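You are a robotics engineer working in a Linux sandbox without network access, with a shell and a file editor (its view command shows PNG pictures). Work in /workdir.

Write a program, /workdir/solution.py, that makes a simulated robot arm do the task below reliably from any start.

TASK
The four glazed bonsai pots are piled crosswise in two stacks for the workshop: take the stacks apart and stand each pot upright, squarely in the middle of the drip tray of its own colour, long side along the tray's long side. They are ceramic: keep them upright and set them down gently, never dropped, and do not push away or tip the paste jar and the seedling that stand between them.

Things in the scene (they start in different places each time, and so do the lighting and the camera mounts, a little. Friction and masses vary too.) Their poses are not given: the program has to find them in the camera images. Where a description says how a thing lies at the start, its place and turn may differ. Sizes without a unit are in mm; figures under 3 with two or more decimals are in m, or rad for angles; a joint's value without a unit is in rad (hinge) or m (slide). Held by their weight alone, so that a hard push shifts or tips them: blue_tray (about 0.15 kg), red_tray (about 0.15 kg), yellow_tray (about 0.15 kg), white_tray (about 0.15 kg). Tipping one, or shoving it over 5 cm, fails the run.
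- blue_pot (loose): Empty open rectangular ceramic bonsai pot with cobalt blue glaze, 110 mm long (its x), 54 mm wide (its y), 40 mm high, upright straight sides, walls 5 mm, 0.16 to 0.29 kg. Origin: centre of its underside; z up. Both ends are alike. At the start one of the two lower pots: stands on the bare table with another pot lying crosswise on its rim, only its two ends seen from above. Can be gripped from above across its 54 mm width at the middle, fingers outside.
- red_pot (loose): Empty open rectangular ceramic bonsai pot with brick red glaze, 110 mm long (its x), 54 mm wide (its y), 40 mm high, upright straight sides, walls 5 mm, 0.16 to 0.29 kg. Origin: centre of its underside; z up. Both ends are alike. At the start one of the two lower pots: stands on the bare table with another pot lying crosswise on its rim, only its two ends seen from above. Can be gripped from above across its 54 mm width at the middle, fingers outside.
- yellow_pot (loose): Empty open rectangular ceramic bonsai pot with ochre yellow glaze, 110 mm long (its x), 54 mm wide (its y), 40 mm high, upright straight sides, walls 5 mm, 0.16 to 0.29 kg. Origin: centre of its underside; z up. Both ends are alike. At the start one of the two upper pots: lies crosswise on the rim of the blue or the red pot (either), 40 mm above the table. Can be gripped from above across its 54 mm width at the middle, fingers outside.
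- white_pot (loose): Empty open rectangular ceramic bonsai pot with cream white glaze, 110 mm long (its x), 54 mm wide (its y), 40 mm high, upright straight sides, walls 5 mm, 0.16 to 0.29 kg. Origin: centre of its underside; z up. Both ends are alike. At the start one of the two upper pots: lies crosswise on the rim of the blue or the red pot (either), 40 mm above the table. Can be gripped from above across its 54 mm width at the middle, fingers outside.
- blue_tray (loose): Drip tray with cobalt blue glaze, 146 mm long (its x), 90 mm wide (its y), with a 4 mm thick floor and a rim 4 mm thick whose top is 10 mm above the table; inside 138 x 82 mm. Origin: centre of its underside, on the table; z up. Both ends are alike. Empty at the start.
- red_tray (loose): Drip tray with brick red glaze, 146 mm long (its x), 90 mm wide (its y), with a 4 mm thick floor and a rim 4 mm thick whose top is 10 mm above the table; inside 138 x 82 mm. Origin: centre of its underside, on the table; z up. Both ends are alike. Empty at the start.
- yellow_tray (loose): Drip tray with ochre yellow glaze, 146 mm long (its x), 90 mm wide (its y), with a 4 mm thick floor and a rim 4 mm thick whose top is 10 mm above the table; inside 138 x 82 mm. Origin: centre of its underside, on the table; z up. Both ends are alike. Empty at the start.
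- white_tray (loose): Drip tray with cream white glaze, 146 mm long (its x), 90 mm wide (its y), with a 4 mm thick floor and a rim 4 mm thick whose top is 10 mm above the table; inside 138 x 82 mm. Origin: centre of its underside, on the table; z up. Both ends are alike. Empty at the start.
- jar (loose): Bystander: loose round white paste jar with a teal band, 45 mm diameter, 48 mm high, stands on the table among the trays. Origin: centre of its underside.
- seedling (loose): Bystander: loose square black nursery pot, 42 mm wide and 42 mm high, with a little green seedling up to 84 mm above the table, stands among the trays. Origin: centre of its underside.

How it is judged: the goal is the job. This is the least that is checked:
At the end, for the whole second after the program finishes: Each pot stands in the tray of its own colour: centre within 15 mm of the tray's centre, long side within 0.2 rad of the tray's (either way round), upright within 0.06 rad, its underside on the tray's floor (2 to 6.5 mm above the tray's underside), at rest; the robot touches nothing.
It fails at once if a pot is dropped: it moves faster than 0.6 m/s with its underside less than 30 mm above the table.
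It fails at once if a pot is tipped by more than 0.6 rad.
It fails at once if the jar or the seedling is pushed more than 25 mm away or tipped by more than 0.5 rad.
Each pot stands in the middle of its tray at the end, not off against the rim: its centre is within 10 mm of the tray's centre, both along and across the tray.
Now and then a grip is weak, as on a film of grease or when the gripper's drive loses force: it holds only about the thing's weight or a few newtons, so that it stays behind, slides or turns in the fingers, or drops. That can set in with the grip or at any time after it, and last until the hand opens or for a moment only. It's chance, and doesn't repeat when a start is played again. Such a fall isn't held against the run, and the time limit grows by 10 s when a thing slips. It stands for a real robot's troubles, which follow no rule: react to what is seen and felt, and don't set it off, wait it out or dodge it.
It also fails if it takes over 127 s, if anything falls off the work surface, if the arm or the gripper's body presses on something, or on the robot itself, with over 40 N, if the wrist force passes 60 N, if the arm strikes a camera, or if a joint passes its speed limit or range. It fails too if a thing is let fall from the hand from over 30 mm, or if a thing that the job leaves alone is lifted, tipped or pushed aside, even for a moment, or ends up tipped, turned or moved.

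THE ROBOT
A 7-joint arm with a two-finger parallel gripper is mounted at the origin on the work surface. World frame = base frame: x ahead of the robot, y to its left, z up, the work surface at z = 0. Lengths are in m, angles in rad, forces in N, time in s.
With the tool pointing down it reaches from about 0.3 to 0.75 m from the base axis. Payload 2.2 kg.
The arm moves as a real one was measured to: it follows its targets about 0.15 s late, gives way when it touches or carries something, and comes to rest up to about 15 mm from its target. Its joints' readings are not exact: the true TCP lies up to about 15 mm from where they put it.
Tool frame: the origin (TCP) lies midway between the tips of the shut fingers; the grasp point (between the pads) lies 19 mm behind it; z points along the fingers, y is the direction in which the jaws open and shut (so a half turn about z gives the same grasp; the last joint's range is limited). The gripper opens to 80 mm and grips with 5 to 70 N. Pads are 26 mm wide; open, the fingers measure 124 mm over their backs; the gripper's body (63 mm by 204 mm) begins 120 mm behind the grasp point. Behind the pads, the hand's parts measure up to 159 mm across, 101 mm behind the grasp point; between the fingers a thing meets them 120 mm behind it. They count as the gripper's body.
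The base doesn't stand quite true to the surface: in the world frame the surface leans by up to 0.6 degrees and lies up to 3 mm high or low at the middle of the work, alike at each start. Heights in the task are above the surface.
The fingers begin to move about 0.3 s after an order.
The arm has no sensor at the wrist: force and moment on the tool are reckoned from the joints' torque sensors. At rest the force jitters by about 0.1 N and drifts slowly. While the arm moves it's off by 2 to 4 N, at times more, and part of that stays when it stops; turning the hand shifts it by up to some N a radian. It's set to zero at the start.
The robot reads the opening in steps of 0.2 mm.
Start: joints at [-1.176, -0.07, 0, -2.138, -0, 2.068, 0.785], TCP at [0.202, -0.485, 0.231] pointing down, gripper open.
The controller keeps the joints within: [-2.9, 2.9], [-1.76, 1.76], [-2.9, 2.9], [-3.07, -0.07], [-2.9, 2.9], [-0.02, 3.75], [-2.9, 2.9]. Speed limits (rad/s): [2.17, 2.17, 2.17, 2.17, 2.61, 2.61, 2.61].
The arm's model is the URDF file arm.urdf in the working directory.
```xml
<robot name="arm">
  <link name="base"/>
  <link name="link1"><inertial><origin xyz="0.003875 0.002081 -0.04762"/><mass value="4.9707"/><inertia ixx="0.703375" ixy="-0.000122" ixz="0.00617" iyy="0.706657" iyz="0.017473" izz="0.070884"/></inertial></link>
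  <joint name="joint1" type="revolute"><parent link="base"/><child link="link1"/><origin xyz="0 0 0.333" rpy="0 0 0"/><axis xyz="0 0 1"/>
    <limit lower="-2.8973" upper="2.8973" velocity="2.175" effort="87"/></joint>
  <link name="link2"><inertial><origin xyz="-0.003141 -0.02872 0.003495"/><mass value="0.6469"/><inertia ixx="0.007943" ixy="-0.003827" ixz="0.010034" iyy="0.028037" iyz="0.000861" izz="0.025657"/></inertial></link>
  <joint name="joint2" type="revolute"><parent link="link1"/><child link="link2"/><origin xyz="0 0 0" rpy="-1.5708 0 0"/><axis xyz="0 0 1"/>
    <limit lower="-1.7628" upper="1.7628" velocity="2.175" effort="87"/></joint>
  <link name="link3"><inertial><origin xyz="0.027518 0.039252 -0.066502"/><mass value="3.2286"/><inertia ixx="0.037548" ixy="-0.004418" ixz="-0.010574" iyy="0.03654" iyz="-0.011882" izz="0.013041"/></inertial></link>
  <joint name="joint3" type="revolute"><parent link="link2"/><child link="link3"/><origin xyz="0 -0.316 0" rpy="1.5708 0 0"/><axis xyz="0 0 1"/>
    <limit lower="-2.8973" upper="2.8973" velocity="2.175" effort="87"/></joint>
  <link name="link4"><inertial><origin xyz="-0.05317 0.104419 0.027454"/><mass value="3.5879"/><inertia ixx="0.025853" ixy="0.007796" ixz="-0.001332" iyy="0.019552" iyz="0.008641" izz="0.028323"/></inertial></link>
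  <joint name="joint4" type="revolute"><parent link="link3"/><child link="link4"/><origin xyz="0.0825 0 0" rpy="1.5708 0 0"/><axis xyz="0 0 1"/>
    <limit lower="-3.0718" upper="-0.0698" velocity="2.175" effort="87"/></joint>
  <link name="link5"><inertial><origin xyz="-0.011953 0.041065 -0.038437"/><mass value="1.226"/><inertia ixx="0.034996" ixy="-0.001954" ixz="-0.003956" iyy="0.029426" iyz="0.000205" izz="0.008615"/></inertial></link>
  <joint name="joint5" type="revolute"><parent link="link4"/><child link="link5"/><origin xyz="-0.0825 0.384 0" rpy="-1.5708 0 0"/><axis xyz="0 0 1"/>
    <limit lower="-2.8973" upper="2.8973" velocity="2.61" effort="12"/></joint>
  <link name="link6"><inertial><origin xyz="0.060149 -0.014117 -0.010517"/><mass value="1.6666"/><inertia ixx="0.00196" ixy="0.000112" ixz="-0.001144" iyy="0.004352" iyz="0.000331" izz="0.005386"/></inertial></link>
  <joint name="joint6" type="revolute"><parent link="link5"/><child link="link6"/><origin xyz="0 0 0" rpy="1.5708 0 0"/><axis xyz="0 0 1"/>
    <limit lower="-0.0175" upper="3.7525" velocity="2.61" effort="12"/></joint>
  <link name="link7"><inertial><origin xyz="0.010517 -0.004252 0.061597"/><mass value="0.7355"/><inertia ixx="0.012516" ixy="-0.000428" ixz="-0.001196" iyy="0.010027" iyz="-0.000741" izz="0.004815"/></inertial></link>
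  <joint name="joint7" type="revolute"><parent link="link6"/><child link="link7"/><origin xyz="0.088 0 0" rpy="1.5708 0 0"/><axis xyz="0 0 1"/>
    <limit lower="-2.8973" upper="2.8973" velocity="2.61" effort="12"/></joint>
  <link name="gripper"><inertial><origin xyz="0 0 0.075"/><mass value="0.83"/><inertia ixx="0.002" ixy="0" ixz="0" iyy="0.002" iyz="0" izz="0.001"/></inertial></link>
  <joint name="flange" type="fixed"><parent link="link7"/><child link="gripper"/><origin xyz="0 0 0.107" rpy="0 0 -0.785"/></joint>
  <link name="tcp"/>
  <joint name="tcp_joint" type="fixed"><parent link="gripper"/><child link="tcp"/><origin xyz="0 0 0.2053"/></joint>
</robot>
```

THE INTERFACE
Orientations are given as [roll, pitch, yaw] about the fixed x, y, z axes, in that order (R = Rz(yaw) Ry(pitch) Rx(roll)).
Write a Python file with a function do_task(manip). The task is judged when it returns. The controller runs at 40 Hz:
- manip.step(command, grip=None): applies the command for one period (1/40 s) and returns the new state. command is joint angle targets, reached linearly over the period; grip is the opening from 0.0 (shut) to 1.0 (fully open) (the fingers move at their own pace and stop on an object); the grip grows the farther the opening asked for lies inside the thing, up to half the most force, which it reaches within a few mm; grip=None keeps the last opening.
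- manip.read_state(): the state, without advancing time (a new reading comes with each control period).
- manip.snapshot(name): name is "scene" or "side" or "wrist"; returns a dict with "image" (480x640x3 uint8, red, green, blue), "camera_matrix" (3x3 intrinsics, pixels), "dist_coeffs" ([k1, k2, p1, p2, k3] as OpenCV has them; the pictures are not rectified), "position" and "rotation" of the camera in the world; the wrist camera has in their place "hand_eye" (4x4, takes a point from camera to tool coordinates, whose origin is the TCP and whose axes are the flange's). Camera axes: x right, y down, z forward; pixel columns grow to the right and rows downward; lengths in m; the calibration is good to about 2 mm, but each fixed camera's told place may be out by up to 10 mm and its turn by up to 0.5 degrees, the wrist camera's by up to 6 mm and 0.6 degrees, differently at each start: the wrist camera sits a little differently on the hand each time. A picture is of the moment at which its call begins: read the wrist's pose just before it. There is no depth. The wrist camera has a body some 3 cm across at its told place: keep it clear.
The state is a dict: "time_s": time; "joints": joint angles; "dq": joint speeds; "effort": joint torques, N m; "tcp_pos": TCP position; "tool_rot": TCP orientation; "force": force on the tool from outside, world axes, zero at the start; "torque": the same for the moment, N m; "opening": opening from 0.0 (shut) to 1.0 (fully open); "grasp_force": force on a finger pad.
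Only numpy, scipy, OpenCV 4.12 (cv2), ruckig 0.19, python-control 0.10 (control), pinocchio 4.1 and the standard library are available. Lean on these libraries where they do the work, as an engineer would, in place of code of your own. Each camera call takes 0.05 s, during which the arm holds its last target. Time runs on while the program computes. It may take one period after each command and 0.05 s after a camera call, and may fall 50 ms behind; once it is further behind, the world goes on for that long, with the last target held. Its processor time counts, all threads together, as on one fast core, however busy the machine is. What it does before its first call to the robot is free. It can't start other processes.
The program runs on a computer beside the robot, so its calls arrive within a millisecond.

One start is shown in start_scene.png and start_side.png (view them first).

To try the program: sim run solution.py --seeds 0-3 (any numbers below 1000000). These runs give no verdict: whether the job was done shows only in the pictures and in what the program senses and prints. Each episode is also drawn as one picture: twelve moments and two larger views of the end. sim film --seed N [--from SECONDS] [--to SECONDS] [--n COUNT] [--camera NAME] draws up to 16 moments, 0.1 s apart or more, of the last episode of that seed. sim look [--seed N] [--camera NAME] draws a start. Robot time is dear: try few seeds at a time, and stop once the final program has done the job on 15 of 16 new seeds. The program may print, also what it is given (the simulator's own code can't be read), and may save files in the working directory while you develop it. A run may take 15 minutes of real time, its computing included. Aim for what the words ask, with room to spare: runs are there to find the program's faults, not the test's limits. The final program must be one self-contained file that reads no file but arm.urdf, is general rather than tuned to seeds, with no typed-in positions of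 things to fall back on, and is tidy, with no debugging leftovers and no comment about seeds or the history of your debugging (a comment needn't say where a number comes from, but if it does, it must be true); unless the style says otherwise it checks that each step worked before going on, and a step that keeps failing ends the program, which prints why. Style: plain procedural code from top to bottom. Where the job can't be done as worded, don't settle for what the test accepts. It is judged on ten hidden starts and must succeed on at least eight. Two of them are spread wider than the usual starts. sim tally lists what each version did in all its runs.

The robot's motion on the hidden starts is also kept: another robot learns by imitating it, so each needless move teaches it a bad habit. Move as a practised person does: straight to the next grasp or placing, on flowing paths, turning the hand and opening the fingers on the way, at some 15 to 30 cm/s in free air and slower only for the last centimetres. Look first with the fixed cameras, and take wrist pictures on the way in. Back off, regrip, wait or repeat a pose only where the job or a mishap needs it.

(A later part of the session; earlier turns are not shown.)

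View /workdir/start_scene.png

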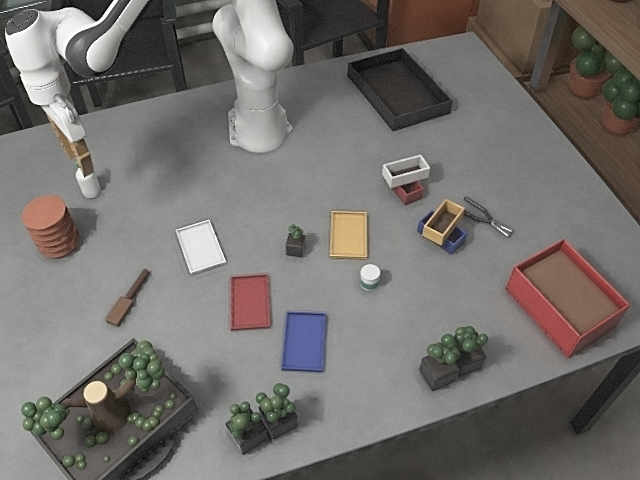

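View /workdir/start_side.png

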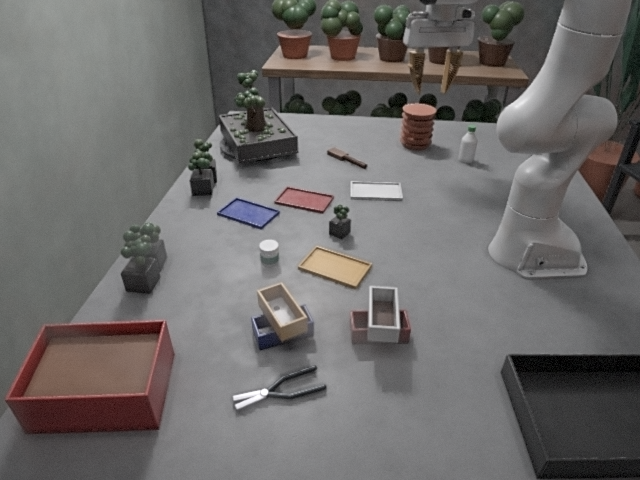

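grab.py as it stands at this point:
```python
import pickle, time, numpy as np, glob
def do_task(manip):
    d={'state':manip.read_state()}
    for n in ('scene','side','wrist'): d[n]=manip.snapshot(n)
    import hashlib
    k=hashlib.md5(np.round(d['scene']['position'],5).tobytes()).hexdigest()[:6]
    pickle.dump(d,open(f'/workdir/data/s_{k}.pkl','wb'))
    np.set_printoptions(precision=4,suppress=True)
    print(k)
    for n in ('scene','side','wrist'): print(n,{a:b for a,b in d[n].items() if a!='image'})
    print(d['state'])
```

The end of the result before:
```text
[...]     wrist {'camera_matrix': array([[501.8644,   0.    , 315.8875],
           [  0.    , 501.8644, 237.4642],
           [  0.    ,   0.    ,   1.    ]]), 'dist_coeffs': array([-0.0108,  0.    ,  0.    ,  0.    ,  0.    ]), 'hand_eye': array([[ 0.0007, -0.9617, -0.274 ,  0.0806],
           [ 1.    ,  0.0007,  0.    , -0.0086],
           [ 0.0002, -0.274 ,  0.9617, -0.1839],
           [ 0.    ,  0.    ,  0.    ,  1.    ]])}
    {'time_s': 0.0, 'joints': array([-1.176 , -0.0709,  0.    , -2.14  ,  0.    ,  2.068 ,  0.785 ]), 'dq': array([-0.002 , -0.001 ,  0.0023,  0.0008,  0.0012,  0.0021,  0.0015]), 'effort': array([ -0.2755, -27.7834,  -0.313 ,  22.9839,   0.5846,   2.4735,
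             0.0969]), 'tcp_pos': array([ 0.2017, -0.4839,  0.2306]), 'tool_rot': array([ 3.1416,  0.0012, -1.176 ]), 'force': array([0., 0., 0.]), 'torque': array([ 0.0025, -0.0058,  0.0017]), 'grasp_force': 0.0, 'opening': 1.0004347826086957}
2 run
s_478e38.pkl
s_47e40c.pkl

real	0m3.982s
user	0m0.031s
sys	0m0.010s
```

```bash
cd /workdir; rm data/*; sim run grab.py --seeds 0-23 | grep -A3 '^seed' | grep -E '^seed|^    [0-9a-f]{6}$' | paste - - | awk '{gsub(":","",$2); print $2, $NF}' | while read s k; do mv data/s_$k.pkl data/start_$s.pkl; done; ls data
python - <<'E'
import pickle,cv2,numpy as np
for cam in ('scene','side'):
  for b in range(2):
    ims=[pickle.load(open(f'/workdir/data/start_{s}.pkl','rb'))[cam]['image'][:,:,::-1] for s in range(b*12,b*12+12)]
    cv2.imwrite(f'/workdir/pics/m_{cam}{b}.png',np.vstack([np.hstack(ims[i*3:i*3+3]) for i in range(4)]))
E
```

```text
start_0.pkl
start_1.pkl
start_10.pkl
start_11.pkl
start_12.pkl
start_13.pkl
start_14.pkl
start_15.pkl
start_16.pkl
start_17.pkl
start_18.pkl
start_19.pkl
start_2.pkl
start_20.pkl
start_21.pkl
start_22.pkl
start_23.pkl
start_3.pkl
start_4.pkl
start_5.pkl
start_6.pkl
start_7.pkl
start_8.pkl
start_9.pkl
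```

View /workdir/pics/m_scene0.png

View /workdir/pics/m_scene1.png

View /workdir/pics/m_side0.png

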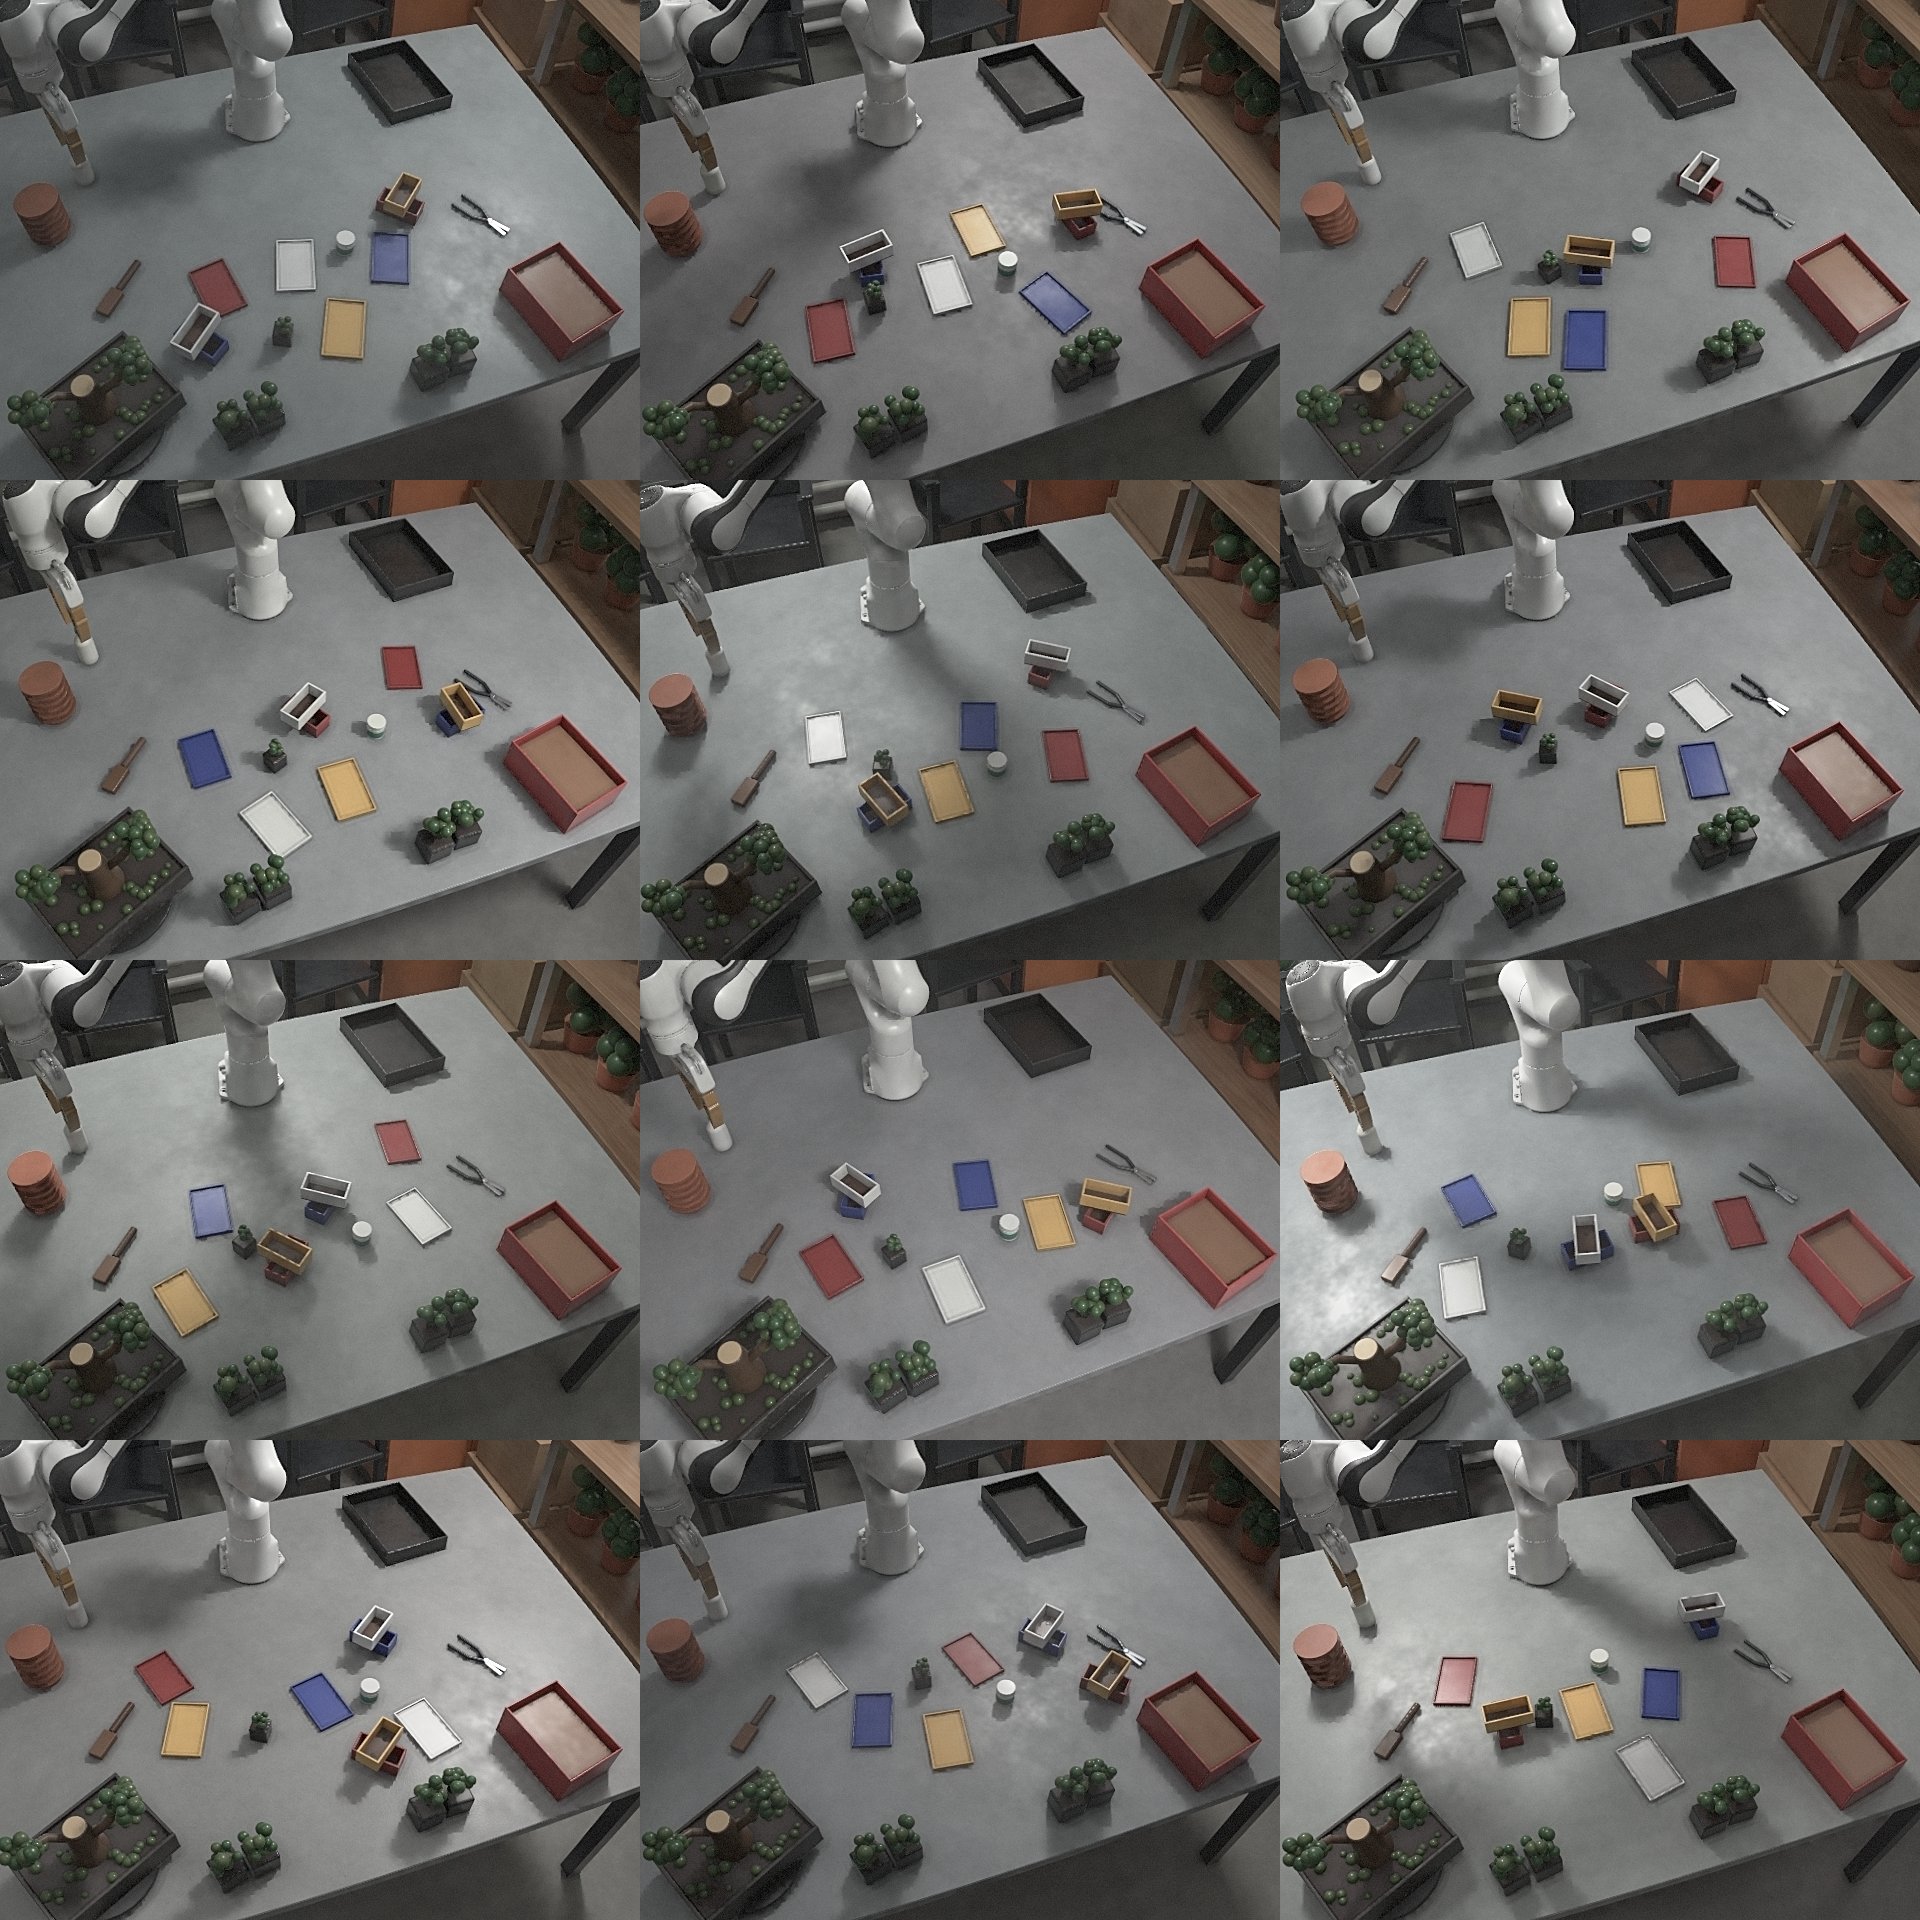

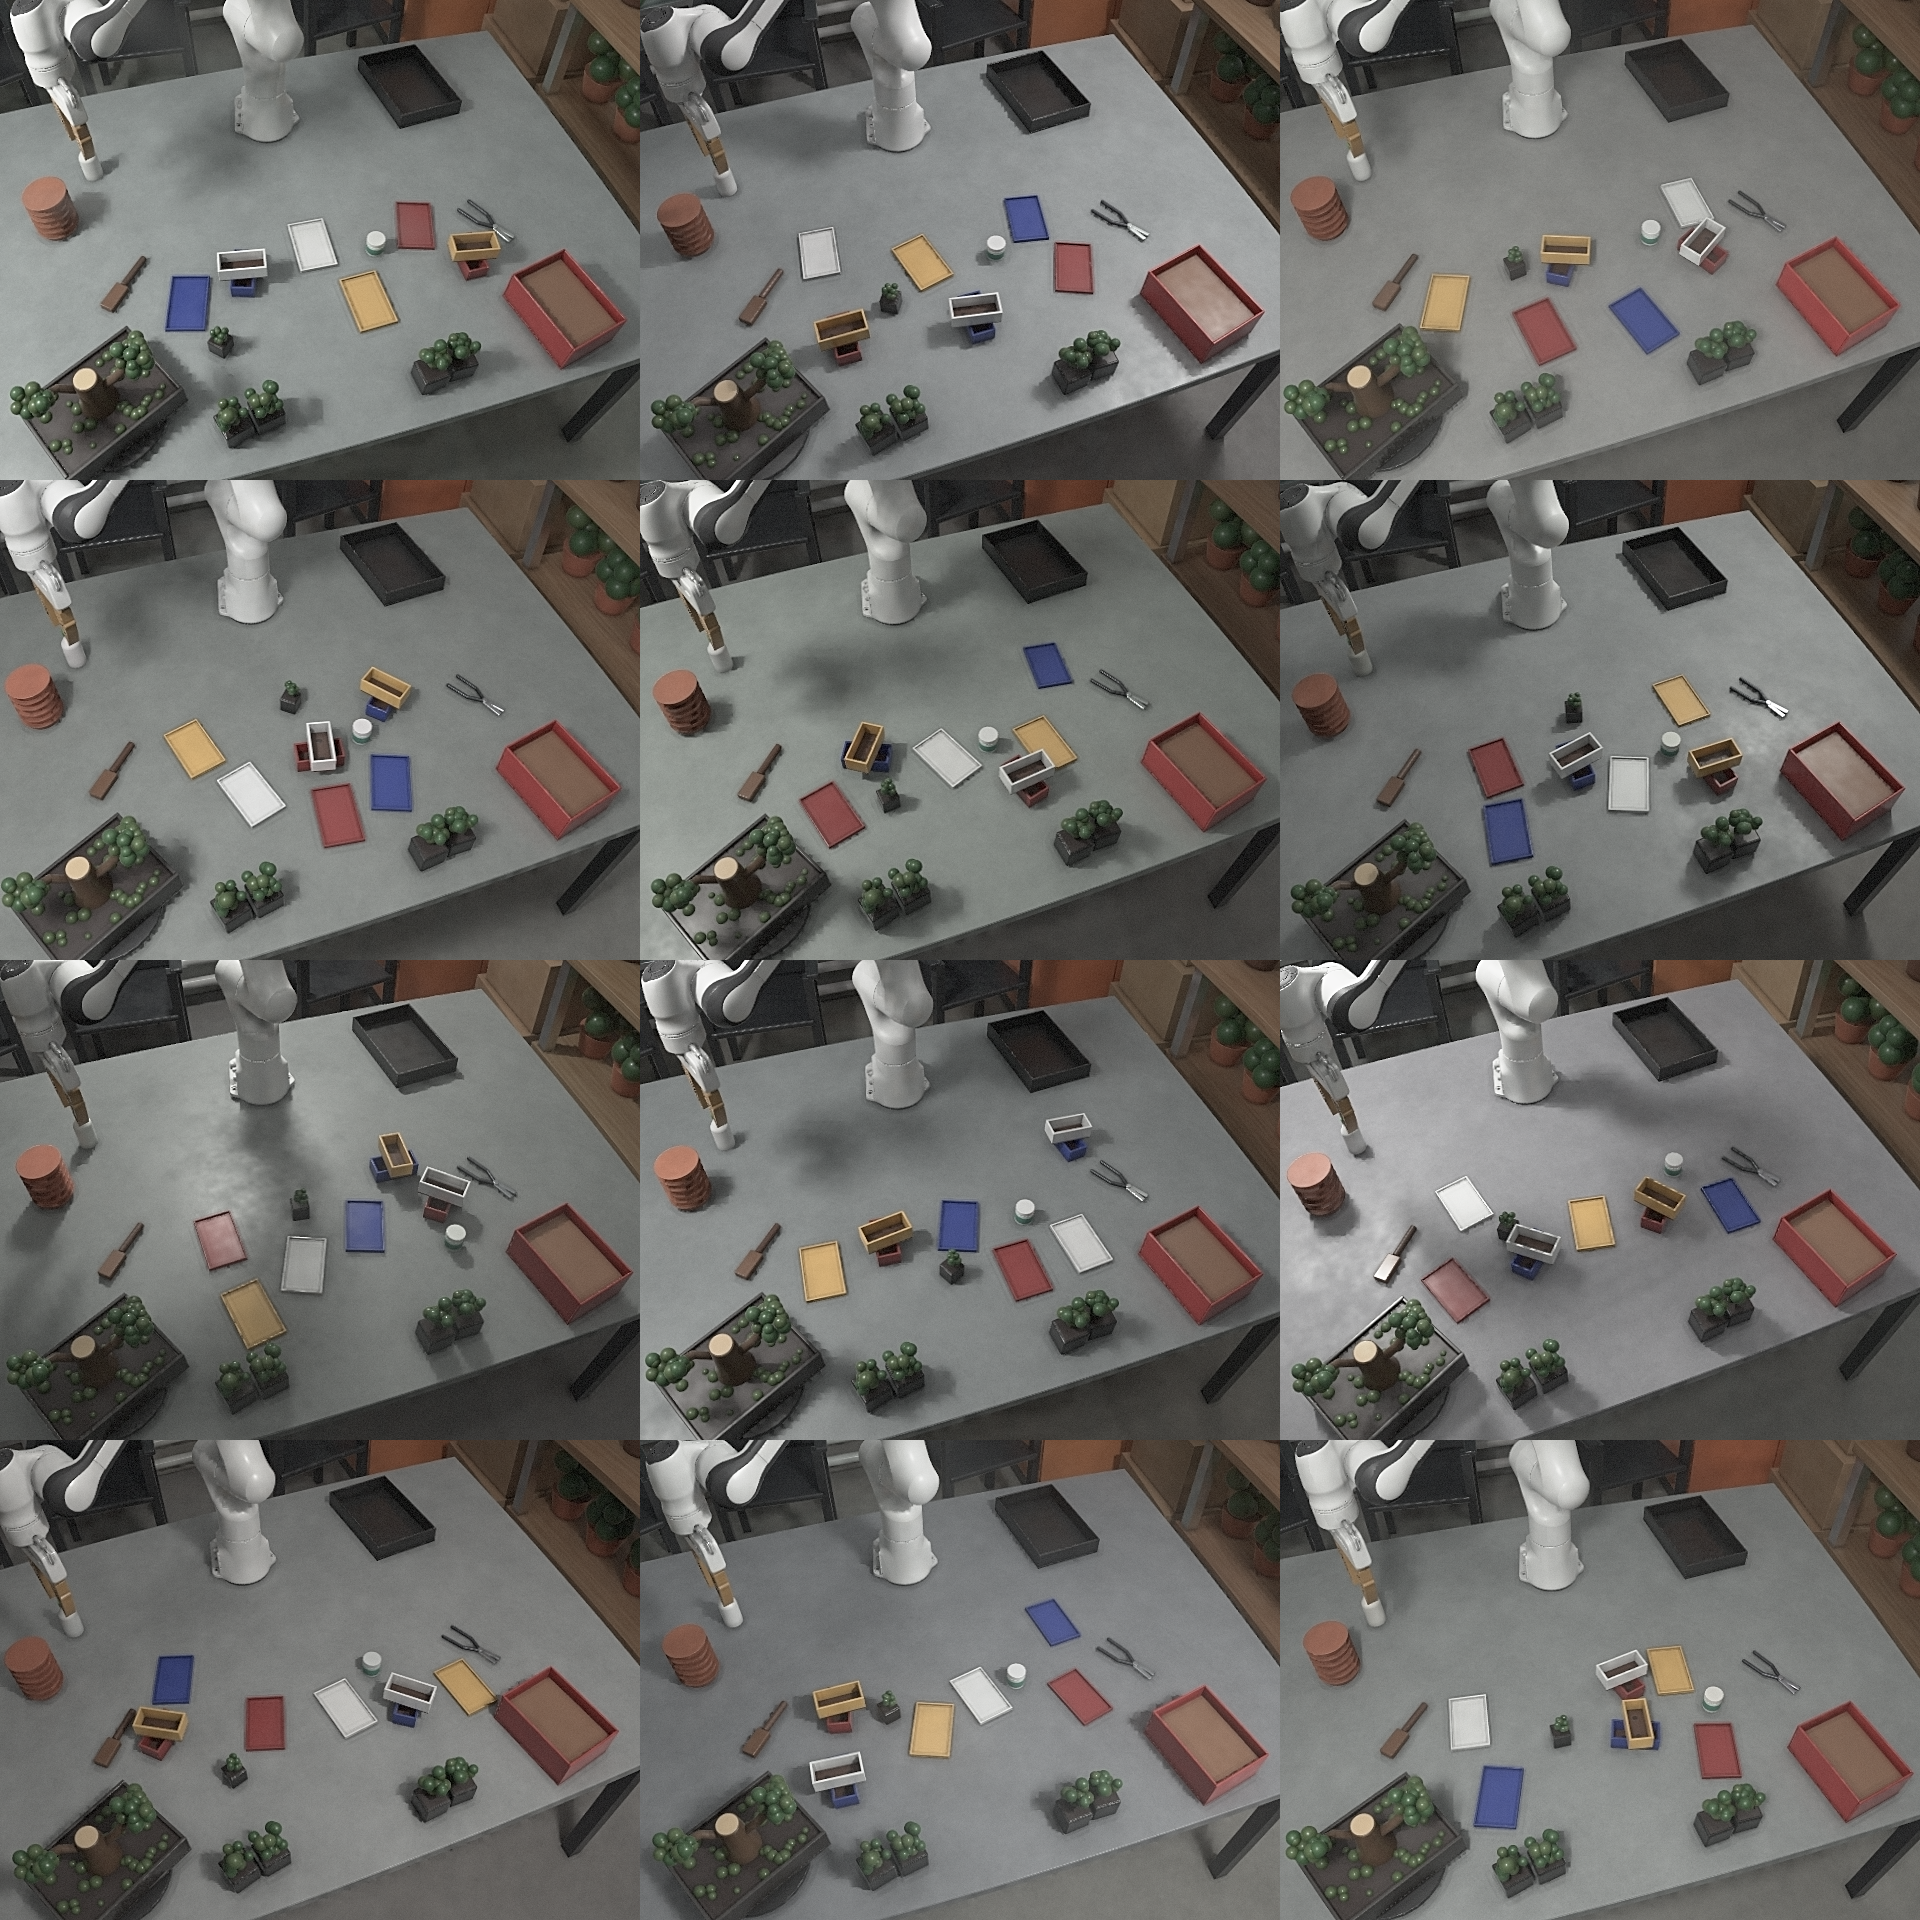

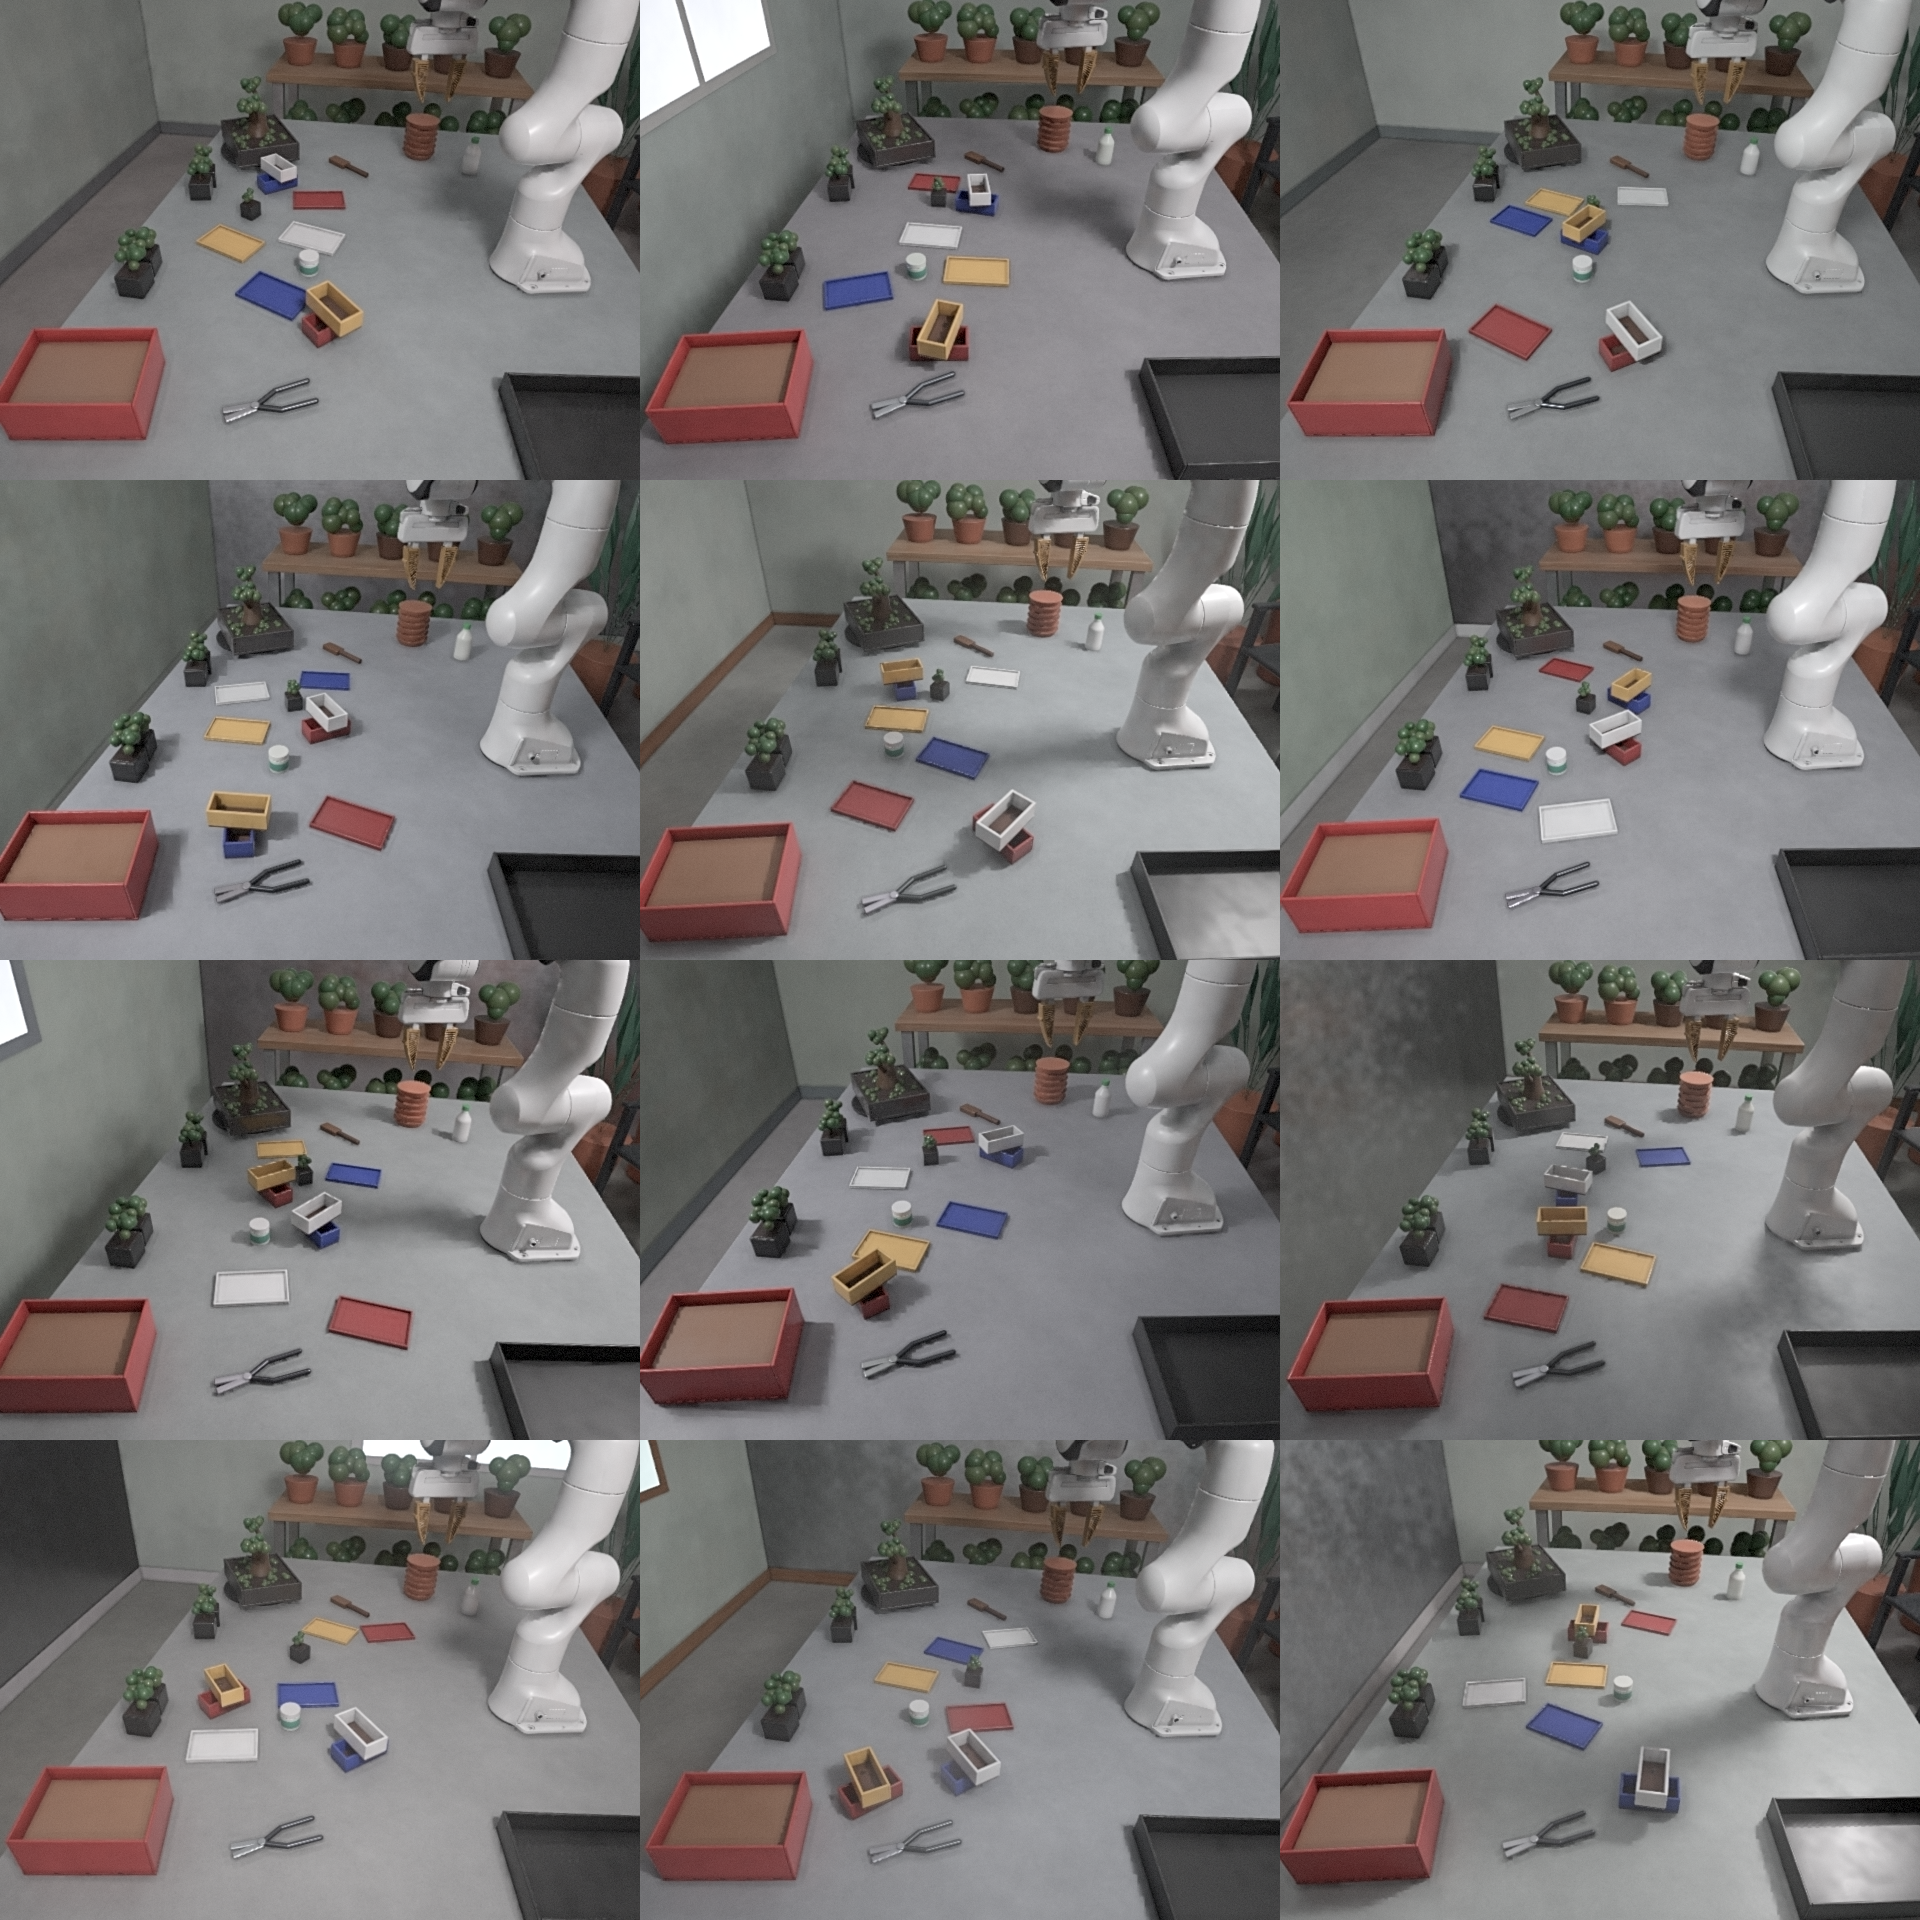

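```bash
cd /workdir; python - <<'E'
import pickle,cv2,numpy as np
L=lambda s:pickle.load(open(f'/workdir/data/start_{s}.pkl','rb'))
ims=[cv2.resize(L(s)['scene']['image'][140:380,150:500,::-1],None,fx=2.7,fy=2.7,interpolation=cv2.INTER_CUBIC) for s in (11,18,20,4)]
cv2.imwrite('pics/a.png',np.vstack([np.hstack(ims[:2]),np.hstack(ims[2:])]))
ims=[L(s)['wrist']['image'][240:480,100:560,::-1] for s in range(12)]
cv2.imwrite('pics/b.png',np.vstack([np.hstack(ims[i*3:i*3+3]) for i in range(4)]))
print([L(s)['wrist']['hand_eye'][:3,3] for s in range(5)])
E
```

View /workdir/pics/a.png

View /workdir/pics/b.png

```text
[array([ 0.08056232, -0.00857194, -0.18393366]), array([ 0.08056315, -0.00858031, -0.18393215]), array([ 0.0805604 , -0.00858353, -0.18393362]), array([ 0.08056386, -0.00857482, -0.1839323 ]), array([ 0.08056332, -0.00858308, -0.18393173])]
```

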